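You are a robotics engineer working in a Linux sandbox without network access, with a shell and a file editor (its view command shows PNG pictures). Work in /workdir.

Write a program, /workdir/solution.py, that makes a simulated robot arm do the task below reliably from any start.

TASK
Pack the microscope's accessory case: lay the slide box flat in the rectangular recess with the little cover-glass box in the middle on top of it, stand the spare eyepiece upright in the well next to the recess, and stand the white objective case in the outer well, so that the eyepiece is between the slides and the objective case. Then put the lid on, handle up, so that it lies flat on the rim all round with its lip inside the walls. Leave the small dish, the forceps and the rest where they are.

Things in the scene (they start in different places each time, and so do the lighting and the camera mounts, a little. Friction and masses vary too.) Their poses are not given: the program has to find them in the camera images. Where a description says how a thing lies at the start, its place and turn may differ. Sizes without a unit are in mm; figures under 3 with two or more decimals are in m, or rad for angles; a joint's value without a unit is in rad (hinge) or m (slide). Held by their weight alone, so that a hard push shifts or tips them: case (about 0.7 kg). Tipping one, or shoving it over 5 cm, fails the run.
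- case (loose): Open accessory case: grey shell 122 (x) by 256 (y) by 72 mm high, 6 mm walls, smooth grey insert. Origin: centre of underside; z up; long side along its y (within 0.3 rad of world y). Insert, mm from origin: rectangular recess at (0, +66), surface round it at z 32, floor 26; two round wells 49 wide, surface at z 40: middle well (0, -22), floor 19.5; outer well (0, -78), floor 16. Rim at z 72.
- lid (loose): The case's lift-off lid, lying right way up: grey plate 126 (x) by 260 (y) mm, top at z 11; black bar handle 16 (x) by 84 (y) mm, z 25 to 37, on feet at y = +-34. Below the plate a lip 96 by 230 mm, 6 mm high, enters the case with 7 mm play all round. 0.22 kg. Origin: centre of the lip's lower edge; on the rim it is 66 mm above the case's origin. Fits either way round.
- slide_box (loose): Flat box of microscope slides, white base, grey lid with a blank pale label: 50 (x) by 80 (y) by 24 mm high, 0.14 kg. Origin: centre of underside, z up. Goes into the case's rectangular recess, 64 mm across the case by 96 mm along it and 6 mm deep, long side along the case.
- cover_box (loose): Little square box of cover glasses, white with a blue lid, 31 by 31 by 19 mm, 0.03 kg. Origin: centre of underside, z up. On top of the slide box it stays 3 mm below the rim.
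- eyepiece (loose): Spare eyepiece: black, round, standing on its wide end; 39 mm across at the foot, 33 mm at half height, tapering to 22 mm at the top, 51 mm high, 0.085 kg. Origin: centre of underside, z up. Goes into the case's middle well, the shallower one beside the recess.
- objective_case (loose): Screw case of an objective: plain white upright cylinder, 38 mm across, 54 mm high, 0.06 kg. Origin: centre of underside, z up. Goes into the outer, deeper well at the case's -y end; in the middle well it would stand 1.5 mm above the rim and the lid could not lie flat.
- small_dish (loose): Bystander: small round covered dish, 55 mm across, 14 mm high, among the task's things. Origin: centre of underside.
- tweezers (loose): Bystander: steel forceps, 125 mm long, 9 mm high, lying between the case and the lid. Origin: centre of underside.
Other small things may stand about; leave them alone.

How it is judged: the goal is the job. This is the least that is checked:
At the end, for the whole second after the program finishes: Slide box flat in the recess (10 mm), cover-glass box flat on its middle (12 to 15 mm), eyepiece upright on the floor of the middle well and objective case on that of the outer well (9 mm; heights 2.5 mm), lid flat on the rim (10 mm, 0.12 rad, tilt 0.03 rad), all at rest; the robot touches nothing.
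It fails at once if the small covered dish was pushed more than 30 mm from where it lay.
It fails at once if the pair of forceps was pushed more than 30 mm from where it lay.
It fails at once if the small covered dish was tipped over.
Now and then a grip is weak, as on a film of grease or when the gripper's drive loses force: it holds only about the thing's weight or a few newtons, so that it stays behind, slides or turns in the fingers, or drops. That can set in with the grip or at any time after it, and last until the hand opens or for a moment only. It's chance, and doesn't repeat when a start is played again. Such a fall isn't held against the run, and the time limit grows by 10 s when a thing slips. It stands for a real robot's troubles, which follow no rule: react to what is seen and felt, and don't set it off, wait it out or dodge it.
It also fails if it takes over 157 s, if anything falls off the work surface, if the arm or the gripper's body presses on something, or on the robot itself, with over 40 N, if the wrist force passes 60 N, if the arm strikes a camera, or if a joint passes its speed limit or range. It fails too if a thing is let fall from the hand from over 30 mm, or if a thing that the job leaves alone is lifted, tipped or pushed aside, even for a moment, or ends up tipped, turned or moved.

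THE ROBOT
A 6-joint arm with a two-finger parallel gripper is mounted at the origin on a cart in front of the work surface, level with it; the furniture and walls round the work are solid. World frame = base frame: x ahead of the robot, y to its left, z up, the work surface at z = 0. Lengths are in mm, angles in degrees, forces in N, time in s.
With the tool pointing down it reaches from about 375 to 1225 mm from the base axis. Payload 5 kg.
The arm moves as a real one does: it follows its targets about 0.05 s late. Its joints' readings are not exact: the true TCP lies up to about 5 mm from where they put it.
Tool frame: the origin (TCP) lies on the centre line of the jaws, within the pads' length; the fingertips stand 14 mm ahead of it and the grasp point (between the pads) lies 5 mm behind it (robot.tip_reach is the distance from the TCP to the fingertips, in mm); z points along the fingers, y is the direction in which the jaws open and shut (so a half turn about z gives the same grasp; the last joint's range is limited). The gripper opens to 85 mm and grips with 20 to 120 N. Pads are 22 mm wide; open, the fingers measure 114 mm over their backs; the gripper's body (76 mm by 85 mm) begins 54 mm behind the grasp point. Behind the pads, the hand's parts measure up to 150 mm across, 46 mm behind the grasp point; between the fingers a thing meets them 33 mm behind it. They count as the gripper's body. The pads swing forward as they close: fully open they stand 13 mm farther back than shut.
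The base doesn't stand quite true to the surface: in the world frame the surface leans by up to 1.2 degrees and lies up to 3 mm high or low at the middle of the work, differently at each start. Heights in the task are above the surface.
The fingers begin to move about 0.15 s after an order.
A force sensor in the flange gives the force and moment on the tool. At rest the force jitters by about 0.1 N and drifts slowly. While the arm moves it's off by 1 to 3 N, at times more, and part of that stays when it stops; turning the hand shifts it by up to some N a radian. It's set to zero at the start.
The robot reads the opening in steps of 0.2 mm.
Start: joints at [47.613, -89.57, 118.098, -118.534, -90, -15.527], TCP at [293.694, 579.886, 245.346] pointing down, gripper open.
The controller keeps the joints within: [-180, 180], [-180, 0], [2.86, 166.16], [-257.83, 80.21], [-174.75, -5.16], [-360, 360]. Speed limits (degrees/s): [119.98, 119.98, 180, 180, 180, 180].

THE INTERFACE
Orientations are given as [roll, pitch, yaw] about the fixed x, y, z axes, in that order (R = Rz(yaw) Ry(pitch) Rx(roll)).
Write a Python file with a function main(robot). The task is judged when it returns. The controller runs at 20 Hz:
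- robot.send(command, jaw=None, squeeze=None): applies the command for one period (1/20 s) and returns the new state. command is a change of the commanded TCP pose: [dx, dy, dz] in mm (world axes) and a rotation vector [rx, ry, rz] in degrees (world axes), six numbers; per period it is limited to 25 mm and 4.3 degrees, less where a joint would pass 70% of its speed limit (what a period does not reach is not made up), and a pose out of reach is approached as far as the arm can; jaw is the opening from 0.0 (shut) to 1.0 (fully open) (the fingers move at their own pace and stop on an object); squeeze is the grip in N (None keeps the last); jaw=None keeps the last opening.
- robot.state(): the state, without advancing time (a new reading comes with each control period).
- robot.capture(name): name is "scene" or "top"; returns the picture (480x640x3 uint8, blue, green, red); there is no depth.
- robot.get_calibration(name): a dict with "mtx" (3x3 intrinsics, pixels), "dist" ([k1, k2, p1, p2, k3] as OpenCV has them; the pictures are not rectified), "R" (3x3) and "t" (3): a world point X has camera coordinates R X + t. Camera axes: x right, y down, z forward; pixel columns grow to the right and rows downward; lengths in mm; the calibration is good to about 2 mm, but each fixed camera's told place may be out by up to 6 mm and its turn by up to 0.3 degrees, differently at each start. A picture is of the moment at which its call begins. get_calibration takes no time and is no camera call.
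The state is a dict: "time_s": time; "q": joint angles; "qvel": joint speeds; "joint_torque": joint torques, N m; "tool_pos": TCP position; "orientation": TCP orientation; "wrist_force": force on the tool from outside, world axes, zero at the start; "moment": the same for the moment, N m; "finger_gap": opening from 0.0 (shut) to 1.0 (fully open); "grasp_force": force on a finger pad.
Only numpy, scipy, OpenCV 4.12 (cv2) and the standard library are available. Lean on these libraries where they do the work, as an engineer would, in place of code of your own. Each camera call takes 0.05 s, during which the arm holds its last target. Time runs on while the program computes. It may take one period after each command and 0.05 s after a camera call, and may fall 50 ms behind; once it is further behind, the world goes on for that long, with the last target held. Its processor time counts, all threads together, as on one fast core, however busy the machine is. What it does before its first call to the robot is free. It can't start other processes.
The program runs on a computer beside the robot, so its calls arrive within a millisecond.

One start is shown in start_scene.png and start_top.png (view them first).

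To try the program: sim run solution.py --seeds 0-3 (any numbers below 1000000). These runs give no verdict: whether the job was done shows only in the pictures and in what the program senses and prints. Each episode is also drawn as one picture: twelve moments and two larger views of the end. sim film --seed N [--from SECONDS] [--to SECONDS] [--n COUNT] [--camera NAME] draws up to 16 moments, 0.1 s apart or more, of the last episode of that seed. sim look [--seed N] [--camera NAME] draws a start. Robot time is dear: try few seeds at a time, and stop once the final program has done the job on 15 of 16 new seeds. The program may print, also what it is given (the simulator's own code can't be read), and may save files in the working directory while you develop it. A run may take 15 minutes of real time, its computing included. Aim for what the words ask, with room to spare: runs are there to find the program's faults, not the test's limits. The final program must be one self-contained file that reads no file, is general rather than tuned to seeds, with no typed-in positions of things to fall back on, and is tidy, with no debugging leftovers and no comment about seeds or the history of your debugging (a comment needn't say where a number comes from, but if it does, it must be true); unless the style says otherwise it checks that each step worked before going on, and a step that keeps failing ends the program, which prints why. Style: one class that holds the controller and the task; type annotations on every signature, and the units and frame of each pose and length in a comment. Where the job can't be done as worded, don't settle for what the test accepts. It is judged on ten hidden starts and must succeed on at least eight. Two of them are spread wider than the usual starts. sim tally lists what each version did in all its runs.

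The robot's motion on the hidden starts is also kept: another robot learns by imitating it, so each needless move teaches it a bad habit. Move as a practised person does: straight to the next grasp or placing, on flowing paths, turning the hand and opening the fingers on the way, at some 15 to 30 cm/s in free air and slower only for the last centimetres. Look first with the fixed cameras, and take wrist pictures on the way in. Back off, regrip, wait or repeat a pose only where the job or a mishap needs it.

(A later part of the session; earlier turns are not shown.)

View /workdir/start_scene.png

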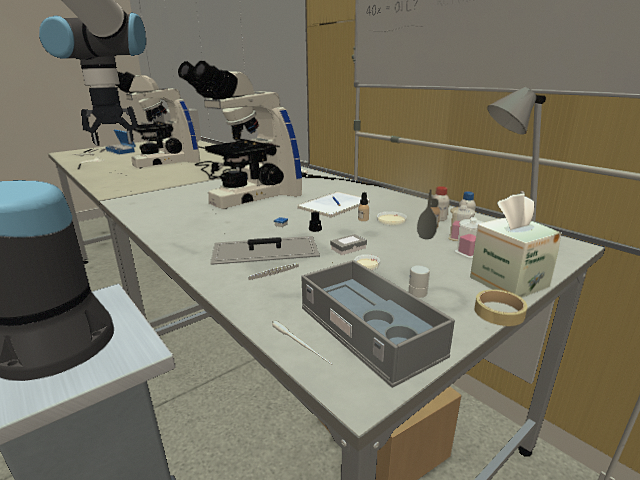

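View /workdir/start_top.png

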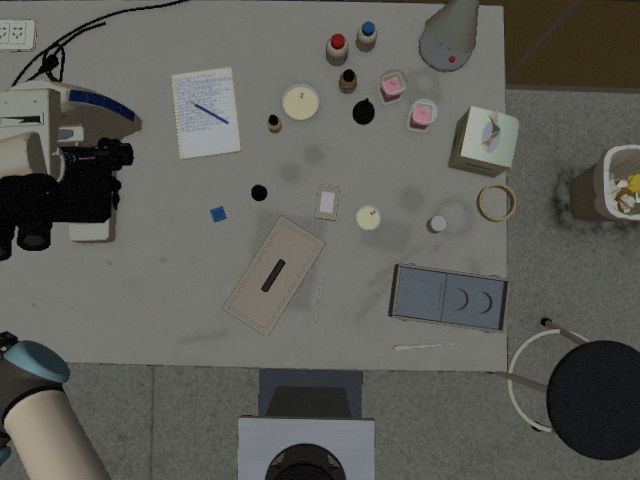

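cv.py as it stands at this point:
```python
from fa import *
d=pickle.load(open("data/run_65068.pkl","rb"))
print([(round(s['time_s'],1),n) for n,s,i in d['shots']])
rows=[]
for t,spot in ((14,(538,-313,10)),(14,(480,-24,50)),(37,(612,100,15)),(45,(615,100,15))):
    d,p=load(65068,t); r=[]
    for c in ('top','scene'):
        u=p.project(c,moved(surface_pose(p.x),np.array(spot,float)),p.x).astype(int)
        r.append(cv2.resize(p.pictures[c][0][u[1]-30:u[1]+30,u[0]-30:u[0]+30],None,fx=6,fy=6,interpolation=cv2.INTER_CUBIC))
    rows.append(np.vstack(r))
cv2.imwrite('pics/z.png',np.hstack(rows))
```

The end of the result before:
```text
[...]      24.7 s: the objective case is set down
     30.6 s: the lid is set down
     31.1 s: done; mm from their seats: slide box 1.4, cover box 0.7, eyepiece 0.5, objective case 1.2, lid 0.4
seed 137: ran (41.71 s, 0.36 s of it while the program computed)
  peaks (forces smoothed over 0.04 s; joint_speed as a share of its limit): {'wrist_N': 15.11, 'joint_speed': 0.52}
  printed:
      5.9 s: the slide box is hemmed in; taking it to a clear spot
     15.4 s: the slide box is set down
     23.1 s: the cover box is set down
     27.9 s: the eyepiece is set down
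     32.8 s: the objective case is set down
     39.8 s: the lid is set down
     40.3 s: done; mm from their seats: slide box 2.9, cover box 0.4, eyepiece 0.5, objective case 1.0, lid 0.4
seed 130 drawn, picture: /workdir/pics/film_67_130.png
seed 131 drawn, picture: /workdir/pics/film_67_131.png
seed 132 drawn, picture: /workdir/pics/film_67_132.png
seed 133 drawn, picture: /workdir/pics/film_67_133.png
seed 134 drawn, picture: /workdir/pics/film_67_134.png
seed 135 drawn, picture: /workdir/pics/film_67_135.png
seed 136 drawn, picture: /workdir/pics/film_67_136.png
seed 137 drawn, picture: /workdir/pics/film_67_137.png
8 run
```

```bash
cd /workdir; sim run solution.py --seeds 138-145; sim tally | tail -2
```

View /workdir/pics/film_67_135.png

View /workdir/pics/film_67_137.png

```text
seed 138: ran (35.28 s, 0.38 s of it while the program computed)
  peaks (forces smoothed over 0.04 s; joint_speed as a share of its limit): {'wrist_N': 14.57, 'joint_speed': 0.42}
  printed:
      9.1 s: the slide box is set down
     15.2 s: the cover box is set down
     20.0 s: the eyepiece is set down
     27.5 s: the objective case is set down, after a weak grip
     33.3 s: the lid is set down
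     33.9 s: done; mm from their seats: slide box 1.2, cover box 0.9, eyepiece 0.6, objective case 0.8, lid 0.4
seed 139: ran (36.96 s, 0.41 s of it while the program computed)
  peaks (forces smoothed over 0.04 s; joint_speed as a share of its limit): {'wrist_N': 15.42, 'joint_speed': 0.48}
  printed:
     10.5 s: the slide box is set down, after a weak grip
     17.6 s: the cover box is set down
     22.8 s: the eyepiece is set down
     28.6 s: the objective case is set down
     35.0 s: the lid is set down
     35.6 s: done; mm from their seats: slide box 1.5, cover box 0.9, eyepiece 0.4, objective case 0.9, lid 0.1
seed 140: ran (34.29 s, 0.34 s of it while the program computed)
  peaks (forces smoothed over 0.04 s; joint_speed as a share of its limit): {'wrist_N': 15.62, 'joint_speed': 0.52}
  printed:
      6.5 s: the slide box is set down
     13.1 s: the cover box is set down
     20.6 s: the eyepiece is set down
     26.2 s: the objective case is set down
     32.3 s: the lid is set down
     32.9 s: done; mm from their seats: slide box 0.2, cover box 1.7, eyepiece 0.4, objective case 1.2, lid 0.4
seed 141: ran (32.87 s, 0.42 s of it while the program computed)
  peaks (forces smoothed over 0.04 s; joint_speed as a share of its limit): {'wrist_N': 19.49, 'joint_speed': 0.52}
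  printed:
      8.7 s: the slide box is set down, after a weak grip
     14.0 s: the cover box is set down
     18.5 s: the eyepiece is set down
     24.3 s: the objective case is set down
     30.9 s: the lid is set down
     31.5 s: done; mm from their seats: slide box 3.8, cover box 2.7, eyepiece 0.7, objective case 1.1, lid 0.9
seed 142: ran (37.62 s, 0.37 s of it while the program computed)
  peaks (forces smoothed over 0.04 s; joint_speed as a share of its limit): {'wrist_N': 14.03, 'joint_speed': 0.33}
  printed:
      7.9 s: the slide box is set down
     13.1 s: the cover box is set down
     18.6 s: the eyepiece is set down
     28.3 s: the objective case is set down, after a weak grip
     35.7 s: the lid is set down
     36.2 s: done; mm from their seats: slide box 1.1, cover box 0.2, eyepiece 1.1, objective case 0.8, lid 1.7
seed 143: ran (34.27 s, 0.37 s of it while the program computed)
  peaks (forces smoothed over 0.04 s; joint_speed as a share of its limit): {'wrist_N': 26.14, 'joint_speed': 0.53}
  printed:
      8.1 s: the slide box is set down
     15.0 s: the cover box is set down
     21.8 s: the eyepiece is set down
     26.5 s: the objective case is set down
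     32.3 s: the lid is set down
     32.9 s: done; mm from their seats: slide box 4.0, cover box 0.3, eyepiece 0.2, objective case 0.5, lid 0.2
seed 144: ran (35.71 s, 0.36 s of it while the program computed)
  peaks (forces smoothed over 0.04 s; joint_speed as a share of its limit): {'wrist_N': 25.18, 'joint_speed': 0.36}
  printed:
      7.3 s: the slide box is set down
     13.7 s: the cover box is set down
     17.0 s: the eyepiece has slipped out of the fingers
     21.8 s: the eyepiece is set down
     26.8 s: the objective case is set down
     33.8 s: the lid is set down
     34.3 s: done; mm from their seats: slide box 3.1, cover box 1.3, eyepiece 0.6, objective case 0.8, lid 0.3
seed 145: ran (33.14 s, 0.39 s of it while the program computed)
  peaks (forces smoothed over 0.04 s; joint_speed as a share of its limit): {'wrist_N': 17.32, 'joint_speed': 0.52}
  printed:
      8.3 s: the slide box is set down
     13.8 s: the cover box is set down
     19.7 s: the eyepiece is set down
     24.8 s: the objective case is set down
     31.2 s: the lid is set down
     31.7 s: done; mm from their seats: slide box 1.1, cover box 0.7, eyepiece 1.7, objective case 0.9, lid 0.3
seed 138 drawn, picture: /workdir/pics/film_75_138.png
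seed 139 drawn, picture: /workdir/pics/film_75_139.png
seed 140 drawn, picture: /workdir/pics/film_75_140.png
seed 141 drawn, picture: /workdir/pics/film_75_141.png
seed 142 drawn, picture: /workdir/pics/film_75_142.png
seed 143 drawn, picture: /workdir/pics/film_75_143.png
seed 144 drawn, picture: /workdir/pics/film_75_144.png
seed 145 drawn, picture: /workdir/pics/film_75_145.png
8 run
version 22, dev.py: 2 runs, on seeds 4,124; peak wrist force 22 N, highest fall 0 mm, largest shift of a thing to be left alone 0 mm
version 23, solution.py as it stands: 16 runs, on seeds 130-145; peak wrist force 26 N, highest fall 70 mm, largest shift of a thing to be left alone 0 mm
```

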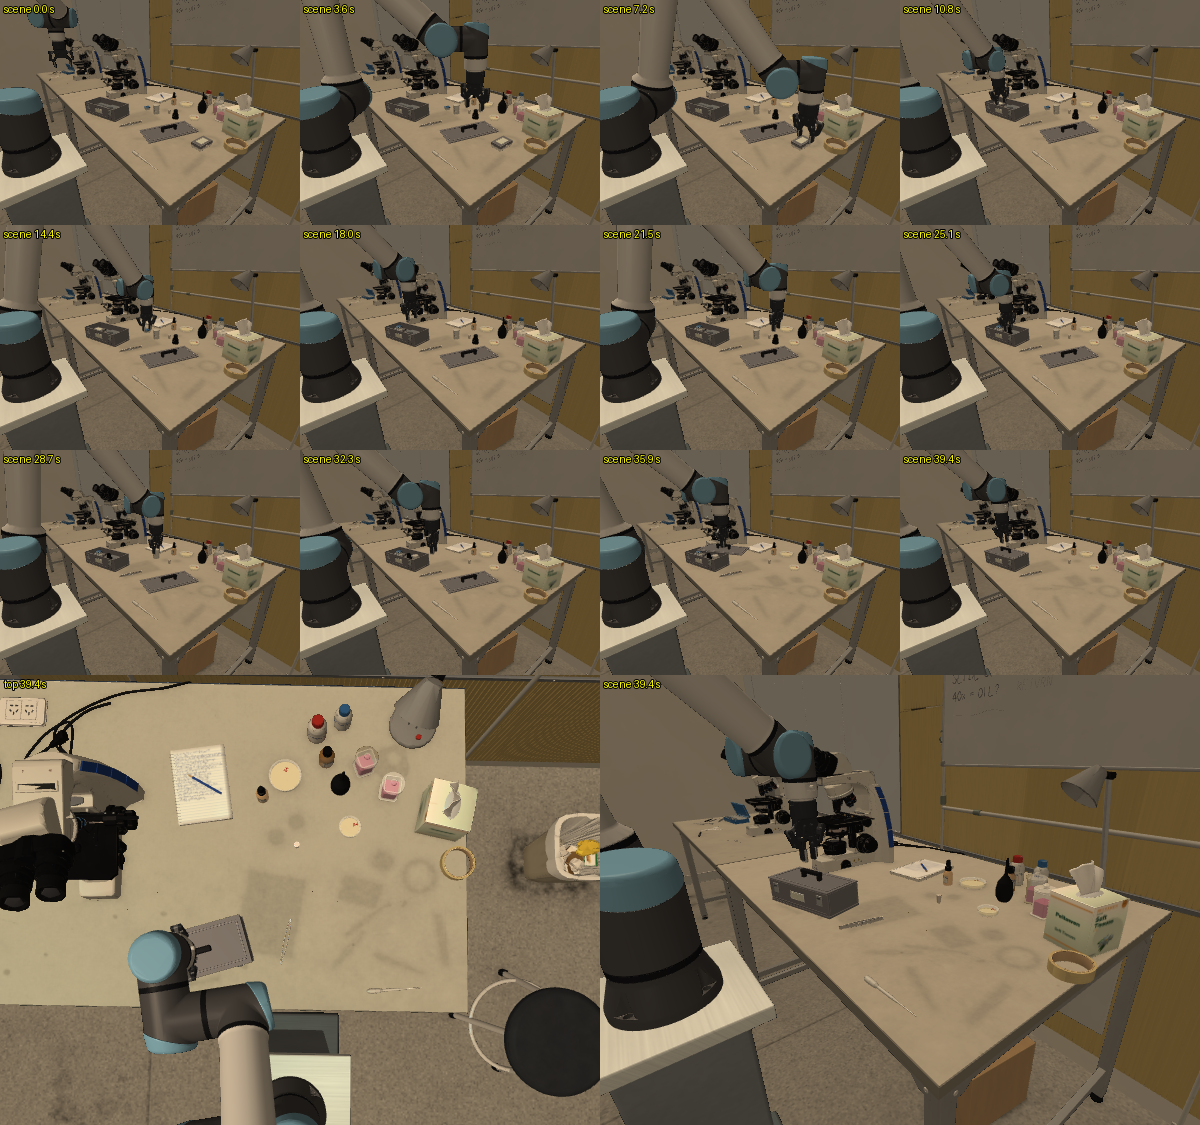

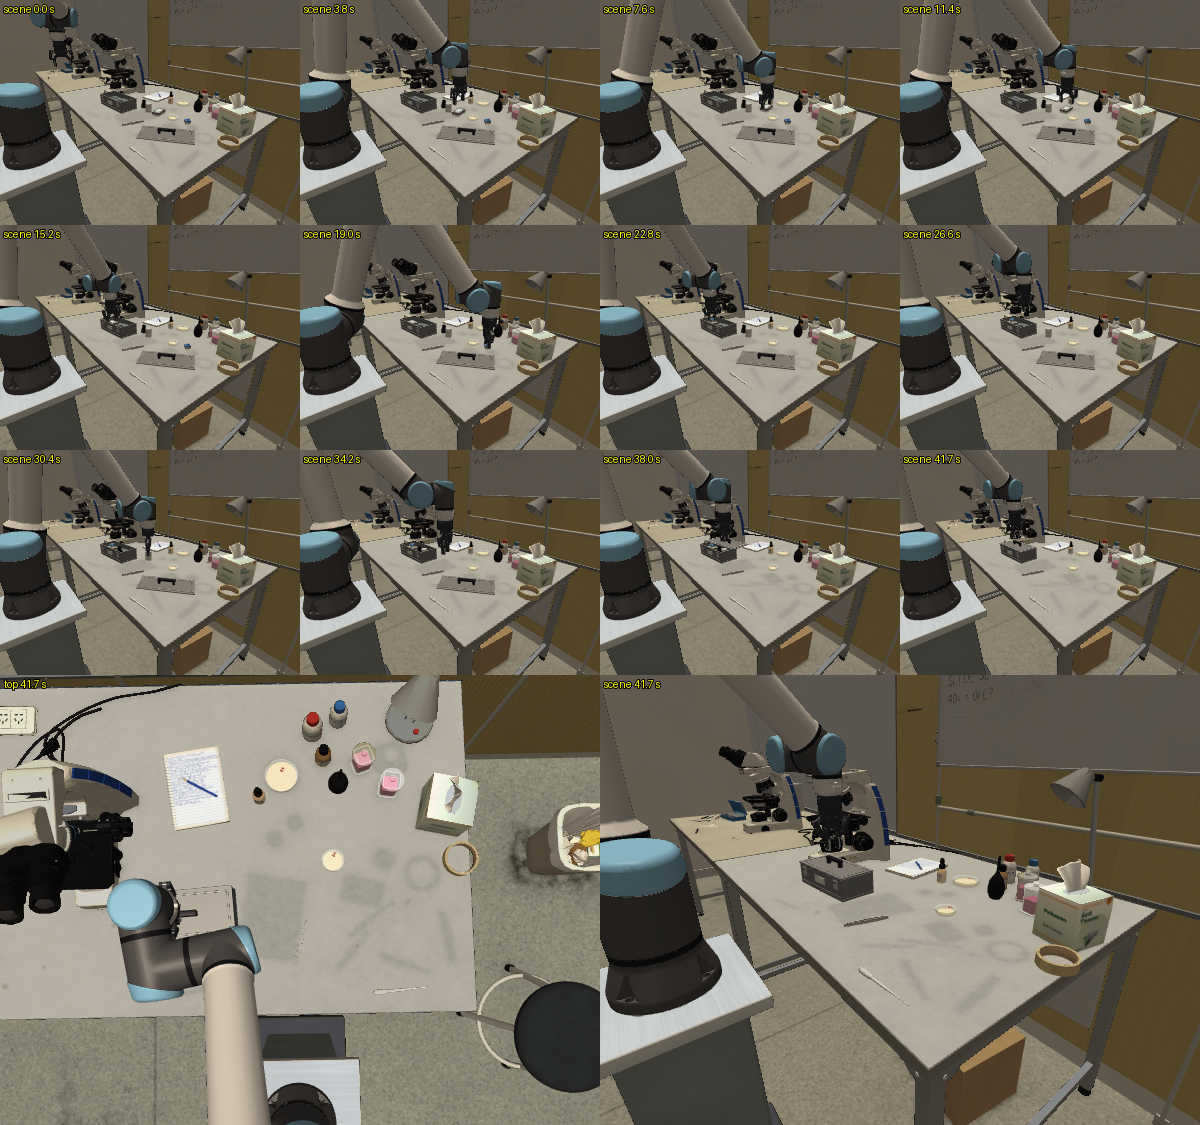

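```bash
cd /workdir; python3 - <<'E'
import cv2,glob,numpy as np,subprocess,re
T=[];U=[]
lid={130:24.1,131:29.1,132:29.7,133:27.0,134:25.7,135:31.2,136:24.7,137:32.8,138:27.5,139:28.6,140:26.2,141:24.3,142:28.3,143:26.5,144:26.8,145:24.8}
for s in range(130,146):
    im=cv2.imread(glob.glob(f'pics/film_*_{s}.png')[0]); c=im[810:1010,750:1050].copy()
    cv2.putText(c,str(s),(3,14),0,.5,(0,255,255),1); T.append(cv2.resize(c,None,fx=1.4,fy=1.4))
    o=subprocess.run(f"sim film --seed {s} --from {lid[s]+2.9} --to {lid[s]+3.1} --n 2 --camera top",shell=True,capture_output=True,text=True).stdout
    c=cv2.imread(re.search(r'/\S+png',o)[0])[180:345,120:470].copy(); cv2.putText(c,str(s),(3,14),0,.5,(0,255,255),1); U.append(cv2.resize(c,None,fx=1.35,fy=1.35,interpolation=cv2.INTER_CUBIC))
for n,A in (('end',T),('pre',U)): cv2.imwrite(f'pics/{n}.png',np.vstack([np.hstack(A[i:i+4]) for i in range(0,16,4)]))
a=[]
for cmd in ("--seed 137 --from 0 --to 0.1 --n 2 --camera top","--seed 133 --from 30.3 --to 31.2 --n 8 --camera scene"):
    o=subprocess.run("sim film "+cmd,shell=True,capture_output=True,text=True).stdout; a.append(cv2.imread(re.search(r'/\S+png',o)[0]))
cv2.imwrite('pics/z.png',np.vstack(a))
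E
```

View /workdir/pics/end.png

View /workdir/pics/pre.png

View /workdir/pics/z.png

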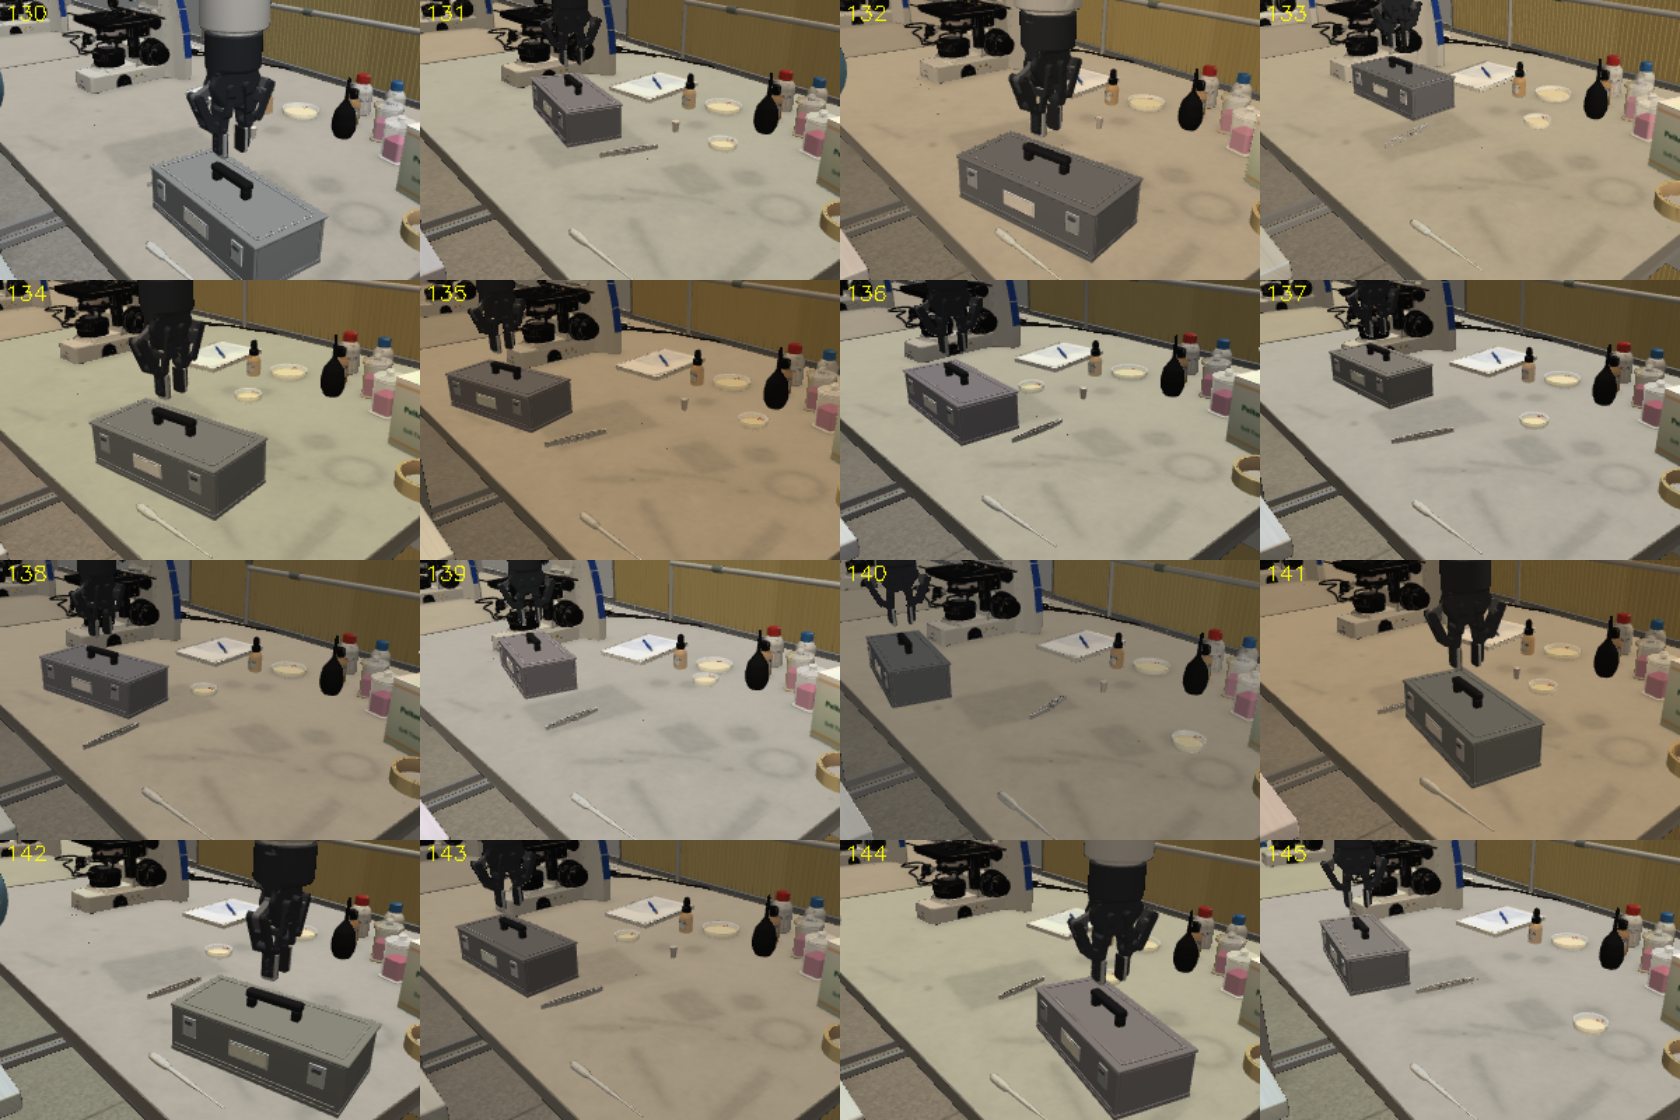

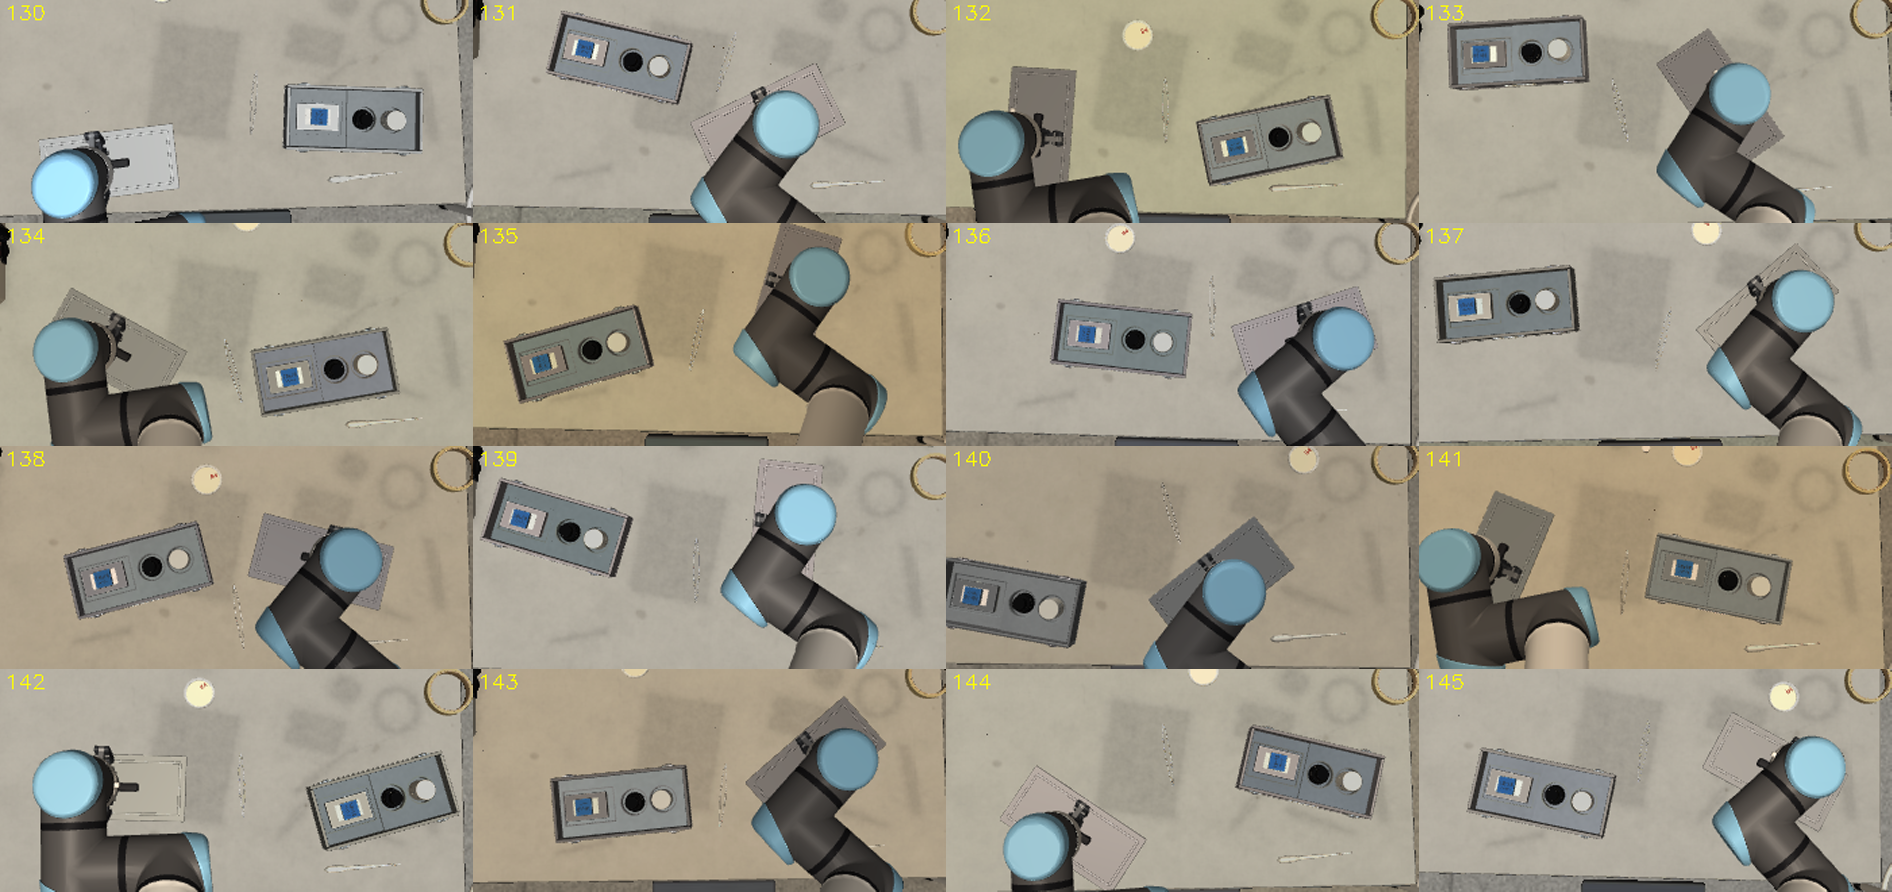

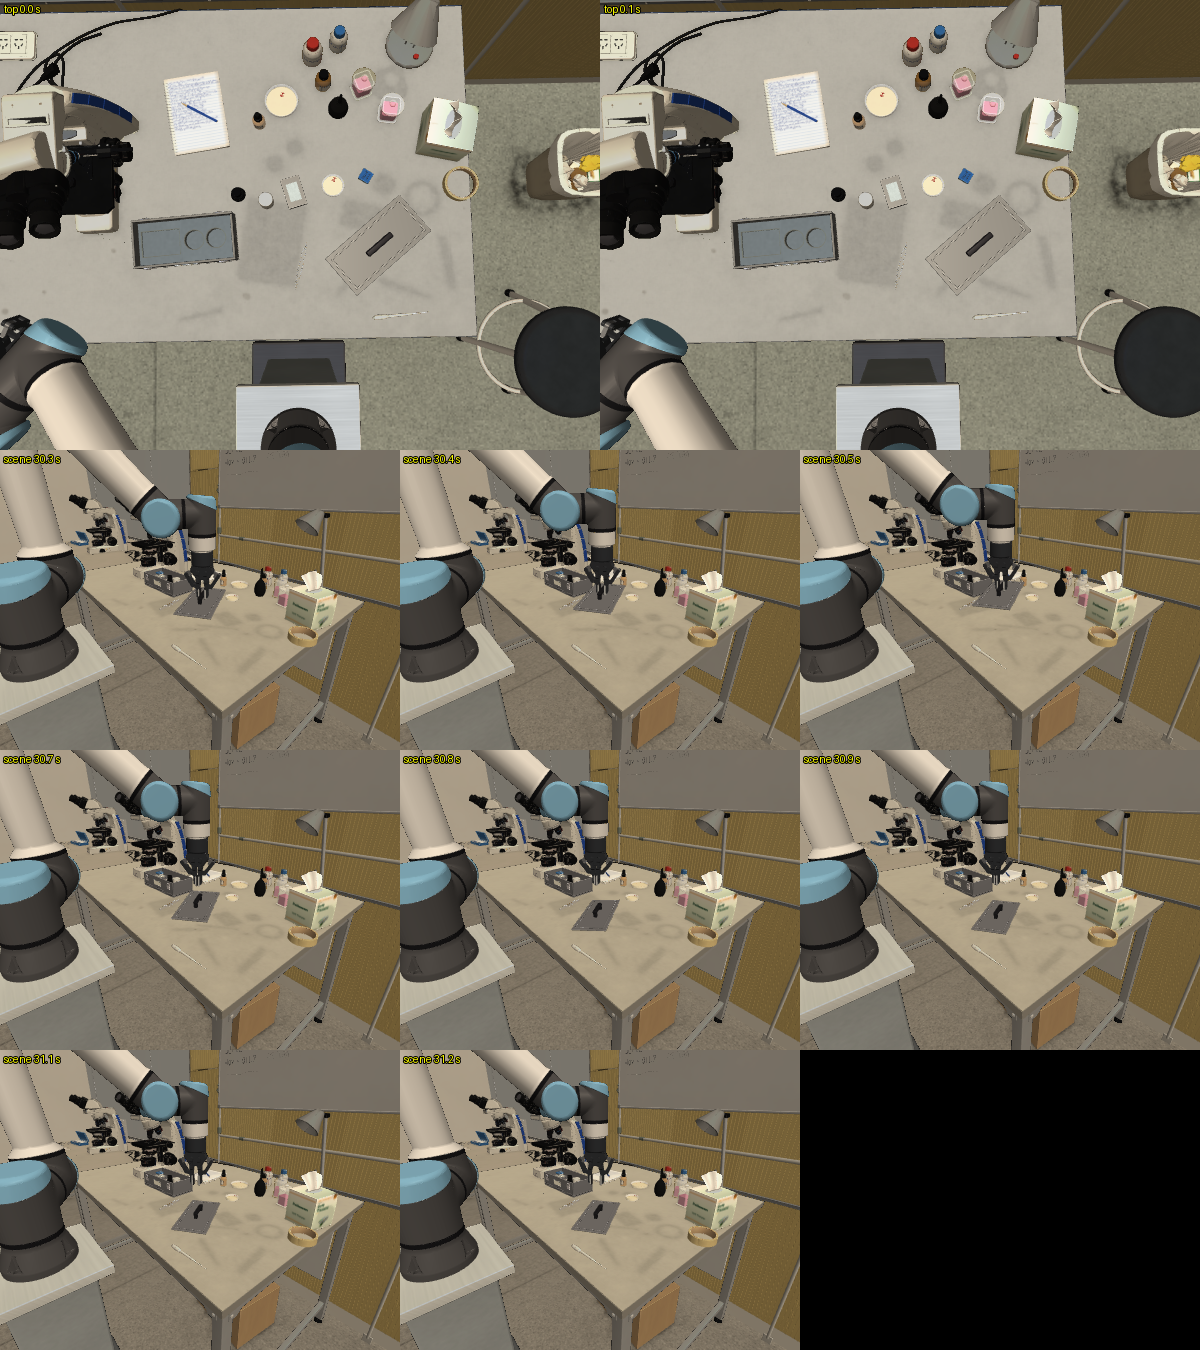

